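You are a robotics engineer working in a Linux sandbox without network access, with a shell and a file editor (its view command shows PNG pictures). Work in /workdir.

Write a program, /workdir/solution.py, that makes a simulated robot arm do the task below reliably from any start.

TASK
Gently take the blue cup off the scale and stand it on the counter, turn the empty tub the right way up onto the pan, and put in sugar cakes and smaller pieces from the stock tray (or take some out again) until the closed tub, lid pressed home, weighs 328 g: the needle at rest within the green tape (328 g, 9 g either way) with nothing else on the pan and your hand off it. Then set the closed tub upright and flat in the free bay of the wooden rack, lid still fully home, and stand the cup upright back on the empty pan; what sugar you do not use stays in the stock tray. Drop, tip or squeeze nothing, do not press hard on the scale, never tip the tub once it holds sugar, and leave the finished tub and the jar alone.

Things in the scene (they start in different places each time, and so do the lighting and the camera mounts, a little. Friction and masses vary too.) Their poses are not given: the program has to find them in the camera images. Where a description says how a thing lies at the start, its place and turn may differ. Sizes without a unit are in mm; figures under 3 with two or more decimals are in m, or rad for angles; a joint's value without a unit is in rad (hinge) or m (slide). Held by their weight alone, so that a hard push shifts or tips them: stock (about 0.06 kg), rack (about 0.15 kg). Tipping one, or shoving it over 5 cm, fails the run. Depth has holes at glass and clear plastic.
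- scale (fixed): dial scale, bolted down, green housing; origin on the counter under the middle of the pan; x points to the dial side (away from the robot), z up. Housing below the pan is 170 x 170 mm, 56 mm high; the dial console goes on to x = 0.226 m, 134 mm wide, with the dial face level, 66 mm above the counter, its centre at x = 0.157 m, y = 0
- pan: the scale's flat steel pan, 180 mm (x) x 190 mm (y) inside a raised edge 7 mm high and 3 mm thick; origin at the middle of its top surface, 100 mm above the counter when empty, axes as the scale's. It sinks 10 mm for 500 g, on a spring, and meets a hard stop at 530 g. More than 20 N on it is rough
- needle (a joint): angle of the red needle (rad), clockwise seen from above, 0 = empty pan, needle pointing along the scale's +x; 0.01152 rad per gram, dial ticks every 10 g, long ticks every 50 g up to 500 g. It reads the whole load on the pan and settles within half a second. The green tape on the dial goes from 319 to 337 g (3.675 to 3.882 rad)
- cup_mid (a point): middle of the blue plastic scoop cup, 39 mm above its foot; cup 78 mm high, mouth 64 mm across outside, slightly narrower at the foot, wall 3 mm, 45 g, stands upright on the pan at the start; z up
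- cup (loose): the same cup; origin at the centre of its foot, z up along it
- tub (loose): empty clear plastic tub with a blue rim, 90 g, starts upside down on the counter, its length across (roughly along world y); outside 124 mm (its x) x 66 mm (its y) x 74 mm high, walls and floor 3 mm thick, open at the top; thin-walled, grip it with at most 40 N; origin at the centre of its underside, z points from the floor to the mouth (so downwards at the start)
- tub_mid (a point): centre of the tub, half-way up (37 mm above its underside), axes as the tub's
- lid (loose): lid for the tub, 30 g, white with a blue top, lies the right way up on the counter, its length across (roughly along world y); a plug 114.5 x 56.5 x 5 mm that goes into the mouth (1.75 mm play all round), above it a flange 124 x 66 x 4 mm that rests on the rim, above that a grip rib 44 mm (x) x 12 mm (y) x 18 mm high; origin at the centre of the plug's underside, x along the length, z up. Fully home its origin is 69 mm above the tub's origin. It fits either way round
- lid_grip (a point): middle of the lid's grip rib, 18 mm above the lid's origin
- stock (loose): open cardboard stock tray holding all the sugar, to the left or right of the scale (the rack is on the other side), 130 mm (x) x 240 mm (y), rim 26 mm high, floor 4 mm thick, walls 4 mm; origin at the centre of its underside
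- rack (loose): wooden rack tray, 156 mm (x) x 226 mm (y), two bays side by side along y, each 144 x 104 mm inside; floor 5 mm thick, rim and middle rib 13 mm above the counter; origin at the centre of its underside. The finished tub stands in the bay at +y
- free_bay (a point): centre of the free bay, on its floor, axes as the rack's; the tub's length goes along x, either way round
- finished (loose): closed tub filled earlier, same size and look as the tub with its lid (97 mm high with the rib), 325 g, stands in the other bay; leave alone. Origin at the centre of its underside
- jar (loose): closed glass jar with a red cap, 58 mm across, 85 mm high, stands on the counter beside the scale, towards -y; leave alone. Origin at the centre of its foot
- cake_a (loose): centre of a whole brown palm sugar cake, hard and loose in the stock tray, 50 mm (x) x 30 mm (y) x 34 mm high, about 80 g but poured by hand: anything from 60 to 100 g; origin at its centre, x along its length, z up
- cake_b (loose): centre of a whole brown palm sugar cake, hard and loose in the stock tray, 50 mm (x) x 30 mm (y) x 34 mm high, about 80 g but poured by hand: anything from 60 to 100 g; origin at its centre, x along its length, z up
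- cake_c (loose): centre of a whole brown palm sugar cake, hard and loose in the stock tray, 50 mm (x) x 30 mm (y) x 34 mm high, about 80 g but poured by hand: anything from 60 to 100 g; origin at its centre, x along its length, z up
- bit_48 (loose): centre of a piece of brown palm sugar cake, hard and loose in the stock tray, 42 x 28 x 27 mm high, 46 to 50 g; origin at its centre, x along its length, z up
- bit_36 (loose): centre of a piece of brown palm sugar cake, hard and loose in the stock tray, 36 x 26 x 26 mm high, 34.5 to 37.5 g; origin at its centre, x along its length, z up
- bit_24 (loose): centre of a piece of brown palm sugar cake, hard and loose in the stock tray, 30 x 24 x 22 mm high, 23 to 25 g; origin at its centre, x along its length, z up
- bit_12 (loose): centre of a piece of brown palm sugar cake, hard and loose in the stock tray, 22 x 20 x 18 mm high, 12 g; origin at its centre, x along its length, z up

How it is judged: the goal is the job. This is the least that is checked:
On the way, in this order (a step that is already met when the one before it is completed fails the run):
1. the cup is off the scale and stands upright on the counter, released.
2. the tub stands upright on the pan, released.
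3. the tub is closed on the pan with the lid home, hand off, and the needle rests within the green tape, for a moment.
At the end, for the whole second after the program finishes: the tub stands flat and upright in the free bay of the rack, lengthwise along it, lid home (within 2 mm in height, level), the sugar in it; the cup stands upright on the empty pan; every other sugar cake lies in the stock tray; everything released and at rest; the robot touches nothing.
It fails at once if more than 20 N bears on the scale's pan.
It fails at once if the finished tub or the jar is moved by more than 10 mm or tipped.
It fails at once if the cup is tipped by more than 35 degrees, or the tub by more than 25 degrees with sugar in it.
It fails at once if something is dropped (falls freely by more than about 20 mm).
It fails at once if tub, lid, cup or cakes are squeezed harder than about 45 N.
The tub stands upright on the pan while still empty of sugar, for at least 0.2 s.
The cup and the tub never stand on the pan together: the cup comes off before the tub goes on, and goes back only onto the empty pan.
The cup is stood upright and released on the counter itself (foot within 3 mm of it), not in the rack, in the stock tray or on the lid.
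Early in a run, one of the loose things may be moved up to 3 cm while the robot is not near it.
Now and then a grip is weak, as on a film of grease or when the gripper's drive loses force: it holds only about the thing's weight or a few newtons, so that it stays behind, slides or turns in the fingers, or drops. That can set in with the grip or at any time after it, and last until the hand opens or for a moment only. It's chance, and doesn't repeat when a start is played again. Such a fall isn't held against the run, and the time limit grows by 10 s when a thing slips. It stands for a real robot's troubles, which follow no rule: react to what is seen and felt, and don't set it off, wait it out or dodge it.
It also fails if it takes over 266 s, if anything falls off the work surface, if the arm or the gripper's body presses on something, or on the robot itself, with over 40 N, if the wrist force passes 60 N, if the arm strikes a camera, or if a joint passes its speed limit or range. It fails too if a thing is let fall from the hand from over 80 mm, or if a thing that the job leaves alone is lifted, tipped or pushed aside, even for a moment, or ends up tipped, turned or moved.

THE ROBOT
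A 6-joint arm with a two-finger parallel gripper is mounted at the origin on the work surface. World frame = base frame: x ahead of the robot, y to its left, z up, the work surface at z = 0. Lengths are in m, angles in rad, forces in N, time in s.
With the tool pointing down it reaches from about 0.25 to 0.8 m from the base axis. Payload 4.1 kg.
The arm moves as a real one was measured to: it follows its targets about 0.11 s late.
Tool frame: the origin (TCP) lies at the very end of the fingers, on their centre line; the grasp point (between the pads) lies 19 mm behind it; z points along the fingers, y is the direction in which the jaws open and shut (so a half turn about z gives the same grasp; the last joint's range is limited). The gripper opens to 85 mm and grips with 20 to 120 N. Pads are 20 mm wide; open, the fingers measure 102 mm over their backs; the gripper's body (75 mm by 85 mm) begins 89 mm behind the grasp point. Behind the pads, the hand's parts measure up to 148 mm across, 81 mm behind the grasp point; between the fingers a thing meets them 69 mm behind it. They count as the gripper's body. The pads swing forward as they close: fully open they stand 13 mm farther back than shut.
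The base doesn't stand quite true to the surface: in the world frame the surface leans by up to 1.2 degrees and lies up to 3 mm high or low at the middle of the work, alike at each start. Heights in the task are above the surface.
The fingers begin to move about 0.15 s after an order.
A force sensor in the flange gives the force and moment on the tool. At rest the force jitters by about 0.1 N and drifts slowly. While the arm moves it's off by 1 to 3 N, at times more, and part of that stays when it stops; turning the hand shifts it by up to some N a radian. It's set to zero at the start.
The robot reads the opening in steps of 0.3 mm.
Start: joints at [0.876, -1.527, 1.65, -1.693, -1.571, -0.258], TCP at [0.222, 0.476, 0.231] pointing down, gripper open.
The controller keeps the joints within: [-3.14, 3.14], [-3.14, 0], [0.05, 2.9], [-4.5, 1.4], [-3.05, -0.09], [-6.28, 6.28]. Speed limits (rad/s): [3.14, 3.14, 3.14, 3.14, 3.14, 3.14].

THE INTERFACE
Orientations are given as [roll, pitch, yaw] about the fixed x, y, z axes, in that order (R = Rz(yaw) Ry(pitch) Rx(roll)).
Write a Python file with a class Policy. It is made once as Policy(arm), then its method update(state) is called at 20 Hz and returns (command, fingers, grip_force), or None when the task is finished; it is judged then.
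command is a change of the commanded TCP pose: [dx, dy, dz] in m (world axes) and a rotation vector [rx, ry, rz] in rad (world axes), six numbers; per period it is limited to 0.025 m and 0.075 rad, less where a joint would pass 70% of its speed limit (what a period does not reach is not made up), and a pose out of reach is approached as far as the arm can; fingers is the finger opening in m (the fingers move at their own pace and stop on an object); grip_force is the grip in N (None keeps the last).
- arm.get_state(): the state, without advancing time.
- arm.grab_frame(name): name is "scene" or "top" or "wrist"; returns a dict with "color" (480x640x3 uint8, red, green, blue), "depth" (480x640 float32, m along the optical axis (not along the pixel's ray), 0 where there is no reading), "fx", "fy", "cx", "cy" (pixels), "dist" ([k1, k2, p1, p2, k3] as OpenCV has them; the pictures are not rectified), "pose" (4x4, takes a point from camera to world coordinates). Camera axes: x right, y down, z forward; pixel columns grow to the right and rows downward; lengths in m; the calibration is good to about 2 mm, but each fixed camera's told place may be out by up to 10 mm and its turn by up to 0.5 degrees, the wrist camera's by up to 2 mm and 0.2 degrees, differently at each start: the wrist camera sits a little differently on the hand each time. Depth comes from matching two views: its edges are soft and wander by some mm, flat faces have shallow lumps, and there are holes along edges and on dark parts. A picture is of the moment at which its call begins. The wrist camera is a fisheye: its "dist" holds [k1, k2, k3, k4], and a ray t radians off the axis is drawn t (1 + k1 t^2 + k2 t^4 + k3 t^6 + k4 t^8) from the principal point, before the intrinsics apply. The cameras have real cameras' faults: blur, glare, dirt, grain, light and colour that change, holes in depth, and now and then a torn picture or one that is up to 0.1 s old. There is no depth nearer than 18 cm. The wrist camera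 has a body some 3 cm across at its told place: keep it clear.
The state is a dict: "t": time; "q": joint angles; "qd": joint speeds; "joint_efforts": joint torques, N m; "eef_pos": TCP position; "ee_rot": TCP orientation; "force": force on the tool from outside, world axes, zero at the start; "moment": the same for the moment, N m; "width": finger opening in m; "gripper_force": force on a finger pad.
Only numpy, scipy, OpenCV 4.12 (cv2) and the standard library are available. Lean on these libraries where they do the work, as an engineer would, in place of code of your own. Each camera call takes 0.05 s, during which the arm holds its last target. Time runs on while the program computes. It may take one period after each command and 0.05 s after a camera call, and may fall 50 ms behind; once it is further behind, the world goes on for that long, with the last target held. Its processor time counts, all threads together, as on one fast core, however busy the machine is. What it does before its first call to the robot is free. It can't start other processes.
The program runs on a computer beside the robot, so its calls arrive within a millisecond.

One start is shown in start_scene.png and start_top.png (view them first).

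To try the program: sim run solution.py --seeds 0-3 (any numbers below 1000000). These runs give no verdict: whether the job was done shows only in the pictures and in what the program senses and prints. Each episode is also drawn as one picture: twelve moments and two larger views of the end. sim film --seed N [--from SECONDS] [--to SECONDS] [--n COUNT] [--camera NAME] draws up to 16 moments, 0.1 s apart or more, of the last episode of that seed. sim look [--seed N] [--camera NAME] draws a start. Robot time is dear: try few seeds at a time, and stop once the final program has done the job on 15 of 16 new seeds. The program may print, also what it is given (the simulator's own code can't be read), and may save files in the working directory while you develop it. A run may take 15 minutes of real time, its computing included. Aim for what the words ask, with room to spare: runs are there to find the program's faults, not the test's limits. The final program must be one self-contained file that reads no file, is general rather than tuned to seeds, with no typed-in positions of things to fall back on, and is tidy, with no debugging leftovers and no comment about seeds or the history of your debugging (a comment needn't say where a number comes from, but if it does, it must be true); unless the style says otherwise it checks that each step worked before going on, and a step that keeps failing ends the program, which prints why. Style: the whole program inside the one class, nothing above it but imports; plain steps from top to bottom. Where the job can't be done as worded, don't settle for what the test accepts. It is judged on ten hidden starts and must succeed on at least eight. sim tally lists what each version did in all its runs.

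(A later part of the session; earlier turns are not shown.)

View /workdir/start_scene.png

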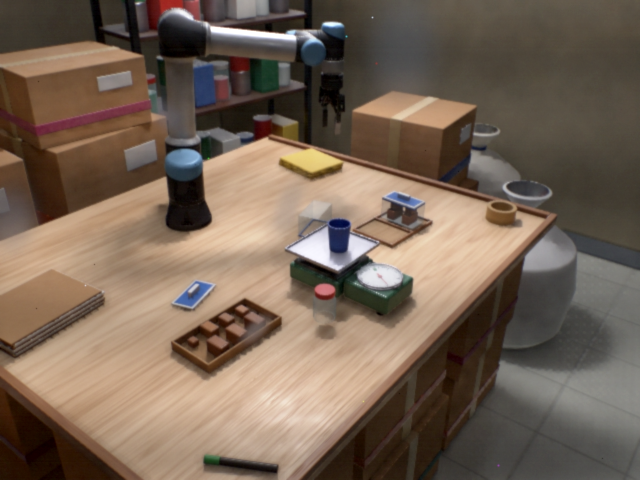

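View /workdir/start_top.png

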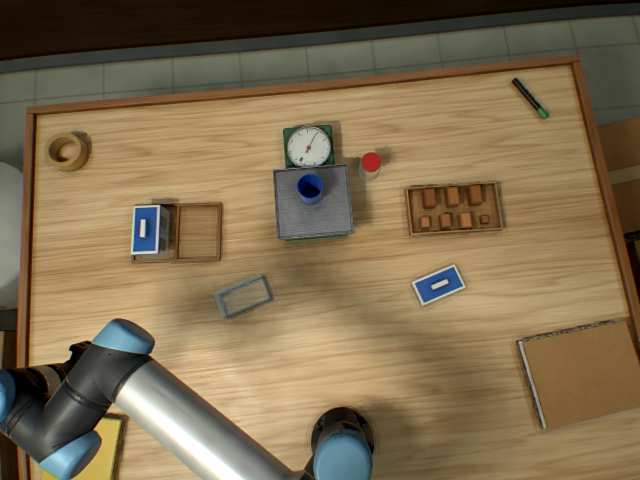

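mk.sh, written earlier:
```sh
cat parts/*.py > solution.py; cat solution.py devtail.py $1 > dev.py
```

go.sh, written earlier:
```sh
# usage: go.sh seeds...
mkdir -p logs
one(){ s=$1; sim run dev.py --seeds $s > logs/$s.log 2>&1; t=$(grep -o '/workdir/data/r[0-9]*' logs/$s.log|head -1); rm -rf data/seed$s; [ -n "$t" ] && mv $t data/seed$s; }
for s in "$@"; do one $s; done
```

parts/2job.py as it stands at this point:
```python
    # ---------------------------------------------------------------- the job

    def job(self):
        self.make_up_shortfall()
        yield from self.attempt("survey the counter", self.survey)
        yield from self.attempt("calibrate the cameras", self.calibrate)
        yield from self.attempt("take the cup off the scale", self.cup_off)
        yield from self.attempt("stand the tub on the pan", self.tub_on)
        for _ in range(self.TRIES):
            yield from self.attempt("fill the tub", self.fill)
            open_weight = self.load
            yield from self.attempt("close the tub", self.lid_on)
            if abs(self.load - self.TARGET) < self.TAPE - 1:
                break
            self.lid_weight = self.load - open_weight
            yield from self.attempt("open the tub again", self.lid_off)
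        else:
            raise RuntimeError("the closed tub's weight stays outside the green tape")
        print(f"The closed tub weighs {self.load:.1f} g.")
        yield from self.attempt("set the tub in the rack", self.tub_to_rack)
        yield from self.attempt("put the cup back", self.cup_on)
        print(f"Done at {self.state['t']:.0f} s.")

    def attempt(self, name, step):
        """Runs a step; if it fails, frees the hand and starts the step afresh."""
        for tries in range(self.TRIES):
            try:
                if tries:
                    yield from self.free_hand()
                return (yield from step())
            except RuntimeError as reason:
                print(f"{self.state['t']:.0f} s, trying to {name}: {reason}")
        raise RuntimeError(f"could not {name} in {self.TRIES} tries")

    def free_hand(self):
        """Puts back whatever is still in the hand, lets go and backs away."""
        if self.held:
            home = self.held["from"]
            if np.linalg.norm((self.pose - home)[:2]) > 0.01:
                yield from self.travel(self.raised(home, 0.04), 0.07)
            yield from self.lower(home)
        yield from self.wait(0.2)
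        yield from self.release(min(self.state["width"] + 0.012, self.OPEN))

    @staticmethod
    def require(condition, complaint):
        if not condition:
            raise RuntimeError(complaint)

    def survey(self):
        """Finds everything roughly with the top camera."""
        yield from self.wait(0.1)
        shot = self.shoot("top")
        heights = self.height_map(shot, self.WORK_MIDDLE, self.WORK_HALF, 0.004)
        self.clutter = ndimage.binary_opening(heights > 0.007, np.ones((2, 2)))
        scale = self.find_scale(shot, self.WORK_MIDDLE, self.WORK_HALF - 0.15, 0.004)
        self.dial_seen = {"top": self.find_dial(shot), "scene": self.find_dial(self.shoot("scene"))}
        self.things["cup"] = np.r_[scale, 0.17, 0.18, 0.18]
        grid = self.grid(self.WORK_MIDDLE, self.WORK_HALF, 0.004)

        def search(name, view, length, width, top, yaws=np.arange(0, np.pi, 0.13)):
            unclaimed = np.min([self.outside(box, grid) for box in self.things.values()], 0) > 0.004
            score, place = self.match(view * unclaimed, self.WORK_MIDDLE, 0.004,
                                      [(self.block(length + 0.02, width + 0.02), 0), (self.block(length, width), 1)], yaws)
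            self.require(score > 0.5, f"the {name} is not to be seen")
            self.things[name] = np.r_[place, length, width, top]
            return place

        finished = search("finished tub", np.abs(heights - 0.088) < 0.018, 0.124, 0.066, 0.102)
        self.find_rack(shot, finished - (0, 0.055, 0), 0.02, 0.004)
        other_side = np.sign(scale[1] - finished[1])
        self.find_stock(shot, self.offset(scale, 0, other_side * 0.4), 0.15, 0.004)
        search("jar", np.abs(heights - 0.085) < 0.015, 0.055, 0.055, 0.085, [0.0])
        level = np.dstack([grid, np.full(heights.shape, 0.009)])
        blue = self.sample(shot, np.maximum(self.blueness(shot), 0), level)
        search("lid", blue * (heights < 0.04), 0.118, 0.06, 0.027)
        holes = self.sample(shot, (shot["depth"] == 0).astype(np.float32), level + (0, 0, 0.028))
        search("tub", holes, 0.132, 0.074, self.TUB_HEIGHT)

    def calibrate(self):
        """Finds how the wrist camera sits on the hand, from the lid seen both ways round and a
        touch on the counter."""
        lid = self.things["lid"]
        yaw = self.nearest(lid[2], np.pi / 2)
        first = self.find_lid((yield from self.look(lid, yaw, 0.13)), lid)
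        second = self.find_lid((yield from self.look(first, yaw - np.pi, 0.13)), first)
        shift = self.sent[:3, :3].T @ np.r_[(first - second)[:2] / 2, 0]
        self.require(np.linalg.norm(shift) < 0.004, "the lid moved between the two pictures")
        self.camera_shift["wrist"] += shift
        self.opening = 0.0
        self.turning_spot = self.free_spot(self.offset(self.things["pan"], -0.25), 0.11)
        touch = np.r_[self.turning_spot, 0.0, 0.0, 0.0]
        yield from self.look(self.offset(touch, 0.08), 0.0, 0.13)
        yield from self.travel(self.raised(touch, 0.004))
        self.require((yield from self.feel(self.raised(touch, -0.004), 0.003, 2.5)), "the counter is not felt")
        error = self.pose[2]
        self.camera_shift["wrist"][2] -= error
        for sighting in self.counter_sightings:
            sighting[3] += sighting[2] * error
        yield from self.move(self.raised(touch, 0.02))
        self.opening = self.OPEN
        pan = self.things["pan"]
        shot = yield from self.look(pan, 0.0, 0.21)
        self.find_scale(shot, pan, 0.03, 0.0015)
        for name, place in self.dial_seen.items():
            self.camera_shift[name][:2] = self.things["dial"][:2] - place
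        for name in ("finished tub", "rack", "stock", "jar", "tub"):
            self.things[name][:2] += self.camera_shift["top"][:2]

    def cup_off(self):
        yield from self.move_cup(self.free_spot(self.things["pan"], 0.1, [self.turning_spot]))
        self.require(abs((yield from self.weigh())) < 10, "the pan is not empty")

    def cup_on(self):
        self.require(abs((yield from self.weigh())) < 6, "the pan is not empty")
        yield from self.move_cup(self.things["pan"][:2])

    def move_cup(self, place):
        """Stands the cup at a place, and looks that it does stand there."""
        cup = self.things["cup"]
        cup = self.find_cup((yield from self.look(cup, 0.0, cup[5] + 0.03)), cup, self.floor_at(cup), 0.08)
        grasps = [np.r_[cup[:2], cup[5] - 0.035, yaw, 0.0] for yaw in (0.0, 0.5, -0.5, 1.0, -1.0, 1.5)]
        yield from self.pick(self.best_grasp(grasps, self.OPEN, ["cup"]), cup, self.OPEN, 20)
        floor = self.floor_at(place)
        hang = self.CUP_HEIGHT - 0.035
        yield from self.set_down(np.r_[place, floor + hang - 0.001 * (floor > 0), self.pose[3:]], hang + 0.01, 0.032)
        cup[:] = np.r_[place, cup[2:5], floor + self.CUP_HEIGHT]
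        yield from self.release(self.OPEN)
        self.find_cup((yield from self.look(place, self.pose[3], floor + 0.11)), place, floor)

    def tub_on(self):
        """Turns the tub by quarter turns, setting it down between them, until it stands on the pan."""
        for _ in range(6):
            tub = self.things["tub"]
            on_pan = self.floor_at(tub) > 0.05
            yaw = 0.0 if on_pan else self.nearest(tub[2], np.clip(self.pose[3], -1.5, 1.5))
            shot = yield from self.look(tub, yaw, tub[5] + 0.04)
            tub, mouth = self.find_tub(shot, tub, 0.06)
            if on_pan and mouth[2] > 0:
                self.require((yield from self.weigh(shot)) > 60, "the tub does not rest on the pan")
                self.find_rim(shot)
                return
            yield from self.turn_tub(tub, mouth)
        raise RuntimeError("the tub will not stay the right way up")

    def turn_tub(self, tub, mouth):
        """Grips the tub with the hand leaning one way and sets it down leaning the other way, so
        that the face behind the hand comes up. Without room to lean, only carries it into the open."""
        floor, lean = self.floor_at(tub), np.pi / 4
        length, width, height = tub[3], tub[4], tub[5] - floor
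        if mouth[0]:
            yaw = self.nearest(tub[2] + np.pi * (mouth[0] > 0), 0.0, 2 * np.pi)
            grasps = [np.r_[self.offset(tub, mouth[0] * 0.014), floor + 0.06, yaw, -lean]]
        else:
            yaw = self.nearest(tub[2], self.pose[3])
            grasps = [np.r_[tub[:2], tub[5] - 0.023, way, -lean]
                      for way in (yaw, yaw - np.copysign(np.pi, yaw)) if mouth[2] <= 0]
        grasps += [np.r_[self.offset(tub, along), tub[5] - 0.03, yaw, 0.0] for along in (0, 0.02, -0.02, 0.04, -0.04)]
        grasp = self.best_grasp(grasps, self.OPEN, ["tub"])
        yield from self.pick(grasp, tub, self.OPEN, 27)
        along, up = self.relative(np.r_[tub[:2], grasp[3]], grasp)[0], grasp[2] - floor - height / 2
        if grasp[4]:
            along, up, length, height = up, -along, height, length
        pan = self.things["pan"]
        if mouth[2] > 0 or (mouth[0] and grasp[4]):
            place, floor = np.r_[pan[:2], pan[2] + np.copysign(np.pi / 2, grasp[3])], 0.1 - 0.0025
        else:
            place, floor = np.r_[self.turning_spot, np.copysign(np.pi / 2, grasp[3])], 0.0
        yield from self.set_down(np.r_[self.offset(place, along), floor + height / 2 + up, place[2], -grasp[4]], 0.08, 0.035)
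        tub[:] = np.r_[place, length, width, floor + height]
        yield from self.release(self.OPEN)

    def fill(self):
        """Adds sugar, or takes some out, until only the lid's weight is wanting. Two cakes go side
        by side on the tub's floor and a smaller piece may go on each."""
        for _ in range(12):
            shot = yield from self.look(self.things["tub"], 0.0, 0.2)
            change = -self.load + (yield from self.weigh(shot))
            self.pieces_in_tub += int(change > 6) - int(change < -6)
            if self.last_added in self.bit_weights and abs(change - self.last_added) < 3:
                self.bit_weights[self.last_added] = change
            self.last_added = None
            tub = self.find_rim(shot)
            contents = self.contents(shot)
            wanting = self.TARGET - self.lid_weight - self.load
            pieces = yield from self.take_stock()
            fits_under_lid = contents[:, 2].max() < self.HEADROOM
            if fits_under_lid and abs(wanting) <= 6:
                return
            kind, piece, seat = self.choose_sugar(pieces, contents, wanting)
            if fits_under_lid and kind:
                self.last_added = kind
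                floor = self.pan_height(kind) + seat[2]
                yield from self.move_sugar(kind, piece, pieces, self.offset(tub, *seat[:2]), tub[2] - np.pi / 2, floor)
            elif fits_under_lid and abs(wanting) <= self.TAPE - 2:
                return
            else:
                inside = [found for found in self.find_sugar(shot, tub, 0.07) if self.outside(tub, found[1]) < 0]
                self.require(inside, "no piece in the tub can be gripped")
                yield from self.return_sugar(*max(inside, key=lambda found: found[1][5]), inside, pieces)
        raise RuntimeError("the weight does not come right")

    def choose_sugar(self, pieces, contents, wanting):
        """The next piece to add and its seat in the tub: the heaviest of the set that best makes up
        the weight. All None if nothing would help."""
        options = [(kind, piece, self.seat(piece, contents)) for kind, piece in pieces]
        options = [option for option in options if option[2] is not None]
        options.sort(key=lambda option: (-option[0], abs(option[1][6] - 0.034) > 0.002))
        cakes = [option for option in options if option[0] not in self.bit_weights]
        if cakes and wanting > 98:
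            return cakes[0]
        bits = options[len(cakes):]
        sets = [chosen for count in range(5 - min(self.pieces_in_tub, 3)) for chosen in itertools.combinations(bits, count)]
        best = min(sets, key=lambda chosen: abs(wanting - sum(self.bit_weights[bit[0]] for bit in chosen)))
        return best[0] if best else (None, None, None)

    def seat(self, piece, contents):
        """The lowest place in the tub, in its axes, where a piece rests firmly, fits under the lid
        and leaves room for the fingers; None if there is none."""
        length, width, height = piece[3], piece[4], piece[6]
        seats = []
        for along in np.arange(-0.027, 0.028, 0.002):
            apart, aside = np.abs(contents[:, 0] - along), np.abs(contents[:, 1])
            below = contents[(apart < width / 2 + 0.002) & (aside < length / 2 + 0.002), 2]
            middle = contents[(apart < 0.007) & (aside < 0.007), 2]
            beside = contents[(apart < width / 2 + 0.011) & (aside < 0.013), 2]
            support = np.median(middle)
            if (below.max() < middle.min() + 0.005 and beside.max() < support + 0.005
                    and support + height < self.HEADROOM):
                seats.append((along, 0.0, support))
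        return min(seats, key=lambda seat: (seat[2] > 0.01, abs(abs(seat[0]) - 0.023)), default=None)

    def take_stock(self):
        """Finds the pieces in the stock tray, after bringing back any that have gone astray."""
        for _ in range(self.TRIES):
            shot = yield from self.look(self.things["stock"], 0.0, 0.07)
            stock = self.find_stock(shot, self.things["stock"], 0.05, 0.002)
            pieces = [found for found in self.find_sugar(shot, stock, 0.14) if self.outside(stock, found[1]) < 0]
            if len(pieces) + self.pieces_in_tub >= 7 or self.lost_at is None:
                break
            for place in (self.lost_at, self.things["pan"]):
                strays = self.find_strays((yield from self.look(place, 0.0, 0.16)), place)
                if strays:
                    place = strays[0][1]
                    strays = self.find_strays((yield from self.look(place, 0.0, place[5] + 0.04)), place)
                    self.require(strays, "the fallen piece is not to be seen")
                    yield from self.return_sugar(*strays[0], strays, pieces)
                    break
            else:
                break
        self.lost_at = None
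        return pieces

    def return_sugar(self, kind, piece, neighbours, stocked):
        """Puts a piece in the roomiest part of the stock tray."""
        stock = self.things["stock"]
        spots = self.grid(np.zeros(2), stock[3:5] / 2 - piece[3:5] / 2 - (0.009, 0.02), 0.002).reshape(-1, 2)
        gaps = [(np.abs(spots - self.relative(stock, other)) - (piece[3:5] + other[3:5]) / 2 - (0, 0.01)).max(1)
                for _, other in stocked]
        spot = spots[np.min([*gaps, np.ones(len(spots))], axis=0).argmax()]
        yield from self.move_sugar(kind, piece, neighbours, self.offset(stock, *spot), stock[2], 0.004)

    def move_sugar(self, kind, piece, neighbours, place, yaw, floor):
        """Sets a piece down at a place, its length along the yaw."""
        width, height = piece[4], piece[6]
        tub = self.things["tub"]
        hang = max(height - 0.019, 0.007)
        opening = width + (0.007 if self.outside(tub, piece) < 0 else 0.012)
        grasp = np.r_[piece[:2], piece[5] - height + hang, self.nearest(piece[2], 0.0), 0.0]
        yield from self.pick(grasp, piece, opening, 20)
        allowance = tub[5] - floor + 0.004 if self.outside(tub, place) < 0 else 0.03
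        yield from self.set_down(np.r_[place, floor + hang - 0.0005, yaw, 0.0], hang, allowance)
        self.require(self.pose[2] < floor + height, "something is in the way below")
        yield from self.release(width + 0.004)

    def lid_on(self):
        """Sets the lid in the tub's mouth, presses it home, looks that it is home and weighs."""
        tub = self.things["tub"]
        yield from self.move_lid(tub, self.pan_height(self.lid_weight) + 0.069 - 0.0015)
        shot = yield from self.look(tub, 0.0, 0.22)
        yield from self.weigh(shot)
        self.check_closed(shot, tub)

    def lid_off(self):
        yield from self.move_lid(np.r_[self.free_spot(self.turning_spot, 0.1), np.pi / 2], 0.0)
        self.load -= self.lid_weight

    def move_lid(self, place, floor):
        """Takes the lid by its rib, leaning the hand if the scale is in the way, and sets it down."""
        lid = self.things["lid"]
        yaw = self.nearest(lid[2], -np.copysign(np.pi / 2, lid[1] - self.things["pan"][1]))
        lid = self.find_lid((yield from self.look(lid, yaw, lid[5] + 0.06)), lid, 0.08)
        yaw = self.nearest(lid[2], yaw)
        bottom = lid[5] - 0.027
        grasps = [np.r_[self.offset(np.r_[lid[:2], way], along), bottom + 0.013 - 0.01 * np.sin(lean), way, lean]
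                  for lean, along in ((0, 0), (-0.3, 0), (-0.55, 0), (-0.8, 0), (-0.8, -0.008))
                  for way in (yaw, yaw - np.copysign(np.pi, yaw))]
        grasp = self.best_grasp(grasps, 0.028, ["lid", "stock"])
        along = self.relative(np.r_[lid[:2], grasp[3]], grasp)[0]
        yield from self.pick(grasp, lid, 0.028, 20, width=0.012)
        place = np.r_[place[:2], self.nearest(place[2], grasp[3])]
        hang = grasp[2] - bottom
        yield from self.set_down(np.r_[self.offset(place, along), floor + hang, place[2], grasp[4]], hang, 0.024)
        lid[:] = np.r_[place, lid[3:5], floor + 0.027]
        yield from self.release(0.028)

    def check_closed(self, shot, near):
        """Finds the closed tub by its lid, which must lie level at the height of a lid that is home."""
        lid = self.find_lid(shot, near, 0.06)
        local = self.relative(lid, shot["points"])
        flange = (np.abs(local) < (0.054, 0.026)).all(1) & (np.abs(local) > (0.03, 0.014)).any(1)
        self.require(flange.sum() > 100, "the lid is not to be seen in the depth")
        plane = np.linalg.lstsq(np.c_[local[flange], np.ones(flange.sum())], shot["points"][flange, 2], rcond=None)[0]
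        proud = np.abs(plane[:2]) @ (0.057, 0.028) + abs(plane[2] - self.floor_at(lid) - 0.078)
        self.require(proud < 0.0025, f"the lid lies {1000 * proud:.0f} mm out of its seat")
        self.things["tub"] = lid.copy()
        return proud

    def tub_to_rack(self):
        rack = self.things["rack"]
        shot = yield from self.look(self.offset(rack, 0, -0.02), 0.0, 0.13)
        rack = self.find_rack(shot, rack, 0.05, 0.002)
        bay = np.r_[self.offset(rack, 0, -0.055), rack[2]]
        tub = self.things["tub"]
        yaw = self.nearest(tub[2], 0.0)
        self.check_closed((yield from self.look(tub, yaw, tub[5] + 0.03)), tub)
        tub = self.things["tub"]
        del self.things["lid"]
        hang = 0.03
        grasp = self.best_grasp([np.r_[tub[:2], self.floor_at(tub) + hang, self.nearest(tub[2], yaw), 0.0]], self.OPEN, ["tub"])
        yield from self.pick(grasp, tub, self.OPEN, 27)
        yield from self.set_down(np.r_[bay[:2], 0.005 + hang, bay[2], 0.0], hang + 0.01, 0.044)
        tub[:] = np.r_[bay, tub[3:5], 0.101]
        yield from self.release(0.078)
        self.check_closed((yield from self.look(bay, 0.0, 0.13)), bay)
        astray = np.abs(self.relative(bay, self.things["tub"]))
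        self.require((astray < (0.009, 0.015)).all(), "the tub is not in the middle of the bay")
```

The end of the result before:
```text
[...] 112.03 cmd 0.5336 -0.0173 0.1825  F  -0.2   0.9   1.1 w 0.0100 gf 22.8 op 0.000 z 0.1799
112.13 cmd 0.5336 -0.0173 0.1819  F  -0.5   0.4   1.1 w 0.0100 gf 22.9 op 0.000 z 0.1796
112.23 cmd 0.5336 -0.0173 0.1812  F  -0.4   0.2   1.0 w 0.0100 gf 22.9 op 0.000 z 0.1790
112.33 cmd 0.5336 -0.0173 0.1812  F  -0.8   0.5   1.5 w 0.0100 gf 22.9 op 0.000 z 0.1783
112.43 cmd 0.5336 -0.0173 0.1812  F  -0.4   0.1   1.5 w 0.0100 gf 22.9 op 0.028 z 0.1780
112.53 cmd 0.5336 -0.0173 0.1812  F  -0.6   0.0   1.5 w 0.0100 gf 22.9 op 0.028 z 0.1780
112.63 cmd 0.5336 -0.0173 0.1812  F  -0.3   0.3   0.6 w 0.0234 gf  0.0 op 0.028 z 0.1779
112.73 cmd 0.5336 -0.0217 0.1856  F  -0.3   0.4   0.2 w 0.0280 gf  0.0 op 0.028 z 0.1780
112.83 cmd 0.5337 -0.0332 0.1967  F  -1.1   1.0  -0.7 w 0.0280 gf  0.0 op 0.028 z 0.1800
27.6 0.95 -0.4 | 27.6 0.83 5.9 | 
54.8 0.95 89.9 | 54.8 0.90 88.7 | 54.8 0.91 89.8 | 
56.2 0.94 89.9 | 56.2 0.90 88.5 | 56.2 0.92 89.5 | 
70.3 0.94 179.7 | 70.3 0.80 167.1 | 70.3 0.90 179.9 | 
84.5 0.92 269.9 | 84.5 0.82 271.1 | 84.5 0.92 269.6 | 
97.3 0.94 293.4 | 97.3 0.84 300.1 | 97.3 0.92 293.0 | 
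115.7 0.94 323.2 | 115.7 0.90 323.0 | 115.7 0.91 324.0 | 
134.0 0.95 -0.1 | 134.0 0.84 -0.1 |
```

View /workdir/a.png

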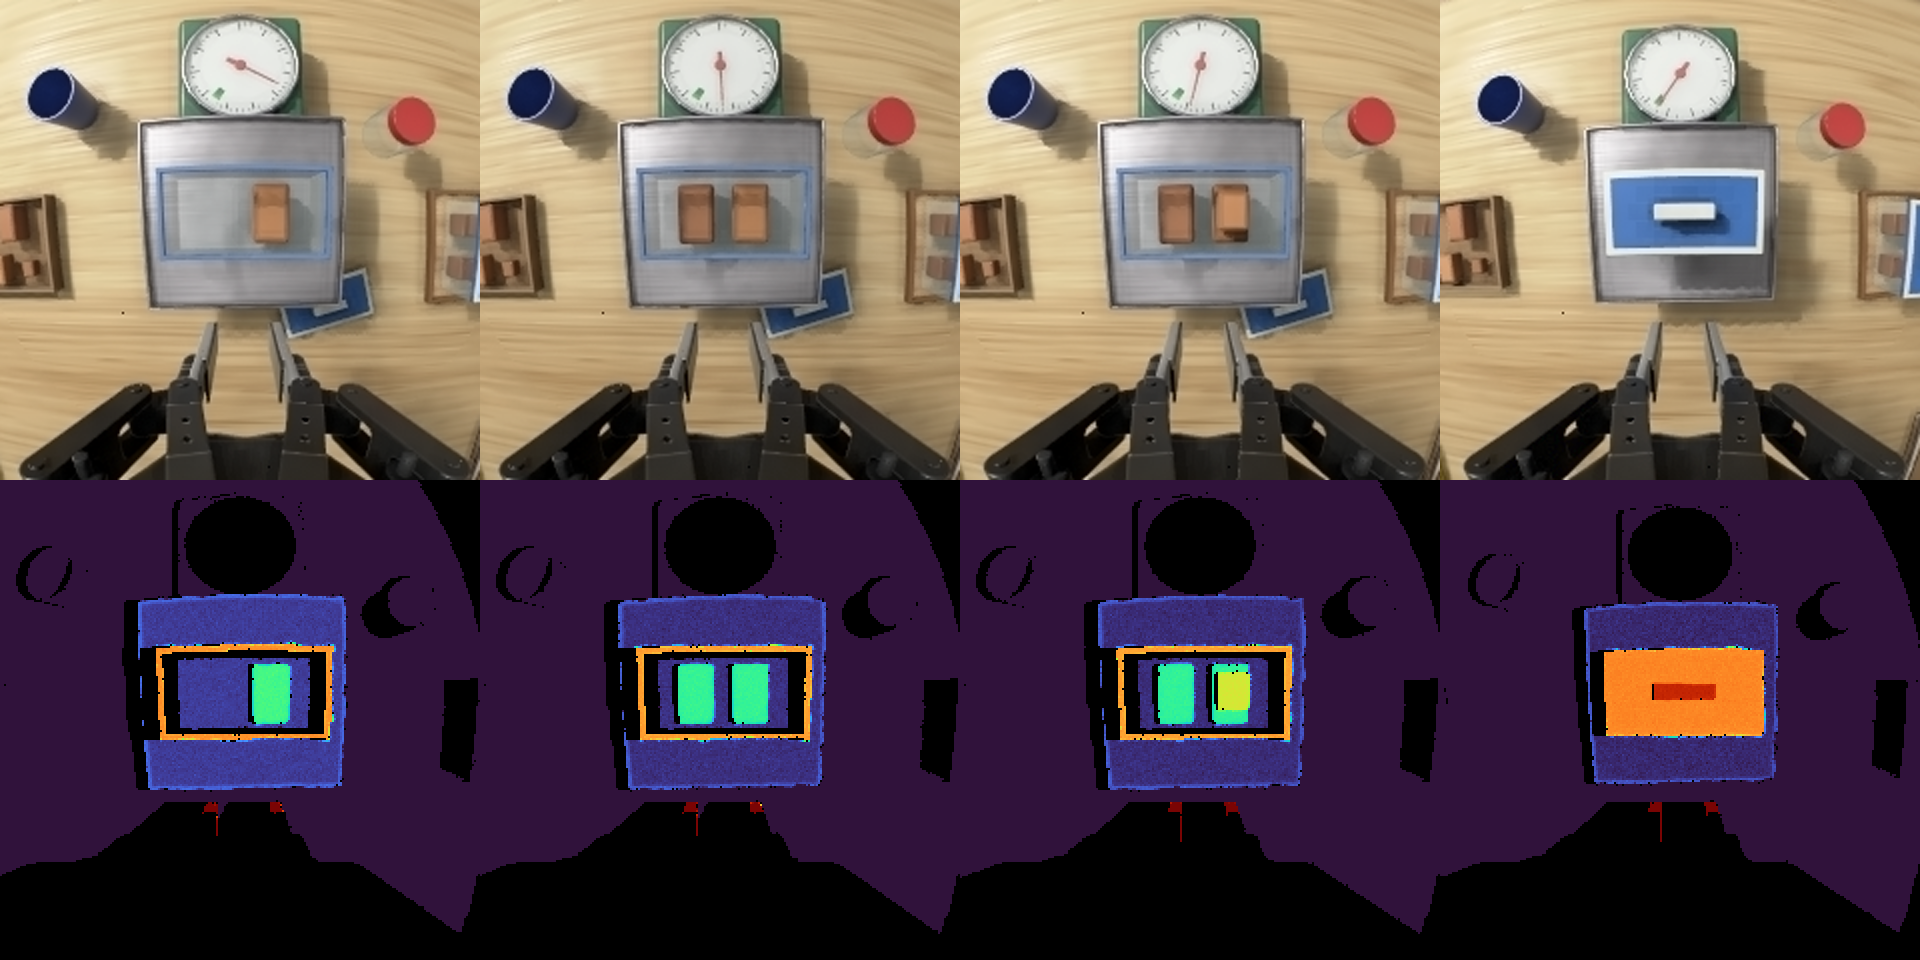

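```bash
cd /workdir; sed -i 's/tub, self.OPEN, 27/tub, self.OPEN, 22/' parts/2job.py; sh mk.sh; sed -i 's/do one $s; done/do one $s \& done; wait/' go.sh; cat > sm.py <<'E'
import sys,re,numpy as np
for s in sys.argv[1:]:
    for l in open(f'logs/{s}.log'):
        if re.search(r'^seed|peaks|trying|Stopped|Done|weighs|Error|INJ|line \d+',l): print(l.rstrip().replace('(forces smoothed over 0.04 s; joint_speed as a share of its limit)',''))
    T=np.loadtxt(f'data/seed{s}/trace.txt');w=(T[:,11]<T[:,9]-.003)&(T[:,10]<12)&(abs(T[:,9]-np.roll(T[:,9],1))<.001)&(T[:,11]==np.roll(T[:,11],7))
    print('   maxgf',T[:,10].max(),'weak',[(a[0],a[-1]) for a in np.split(T[w,0],np.where(np.diff(T[w,0])>.3)[0]+1) if len(a) for a in [a.round(1).tolist()]])
E
time sh go.sh 1 9 11 4; python3 sm.py 1 9 11 4
```

```text
seed 1: ran (159.86 s, 1.81 s of it while the program computed)
  peaks : {'wrist_N': 12.5, 'joint_speed': 0.6}
    The closed tub weighs 323.6 g.
    Done at 158 s.
seed 1 drawn, picture: /workdir/pics/film_21_1.png
   maxgf 31.0125 weak [(82.4, 85.0)]
seed 9: ran (143.52 s, 1.72 s of it while the program computed)
  peaks : {'wrist_N': 11.43, 'joint_speed': 0.6}
    The closed tub weighs 328.1 g.
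    Done at 142 s.
seed 9 drawn, picture: /workdir/pics/film_19_9.png
   maxgf 30.7155 weak []
seed 11: ran (182.67 s, 2.17 s of it while the program computed)
  peaks : {'wrist_N': 18.3, 'joint_speed': 0.63}
    75 s, trying to fill the tub: the grip is weak
    The closed tub weighs 328.5 g.
    Done at 181 s.
seed 11 drawn, picture: /workdir/pics/film_20_11.png
   maxgf 30.9843 weak [(20.0, 26.2), (75.5, 75.5)]
seed 4: ran (139.64 s, 1.74 s of it while the program computed)
  peaks : {'wrist_N': 9.27, 'joint_speed': 0.66}
    The closed tub weighs 327.0 g.
    Done at 138 s.
seed 4 drawn, picture: /workdir/pics/film_22_4.png
   maxgf 30.9558 weak []

real	4m1.651s
user	0m0.153s
sys	0m0.063s
```

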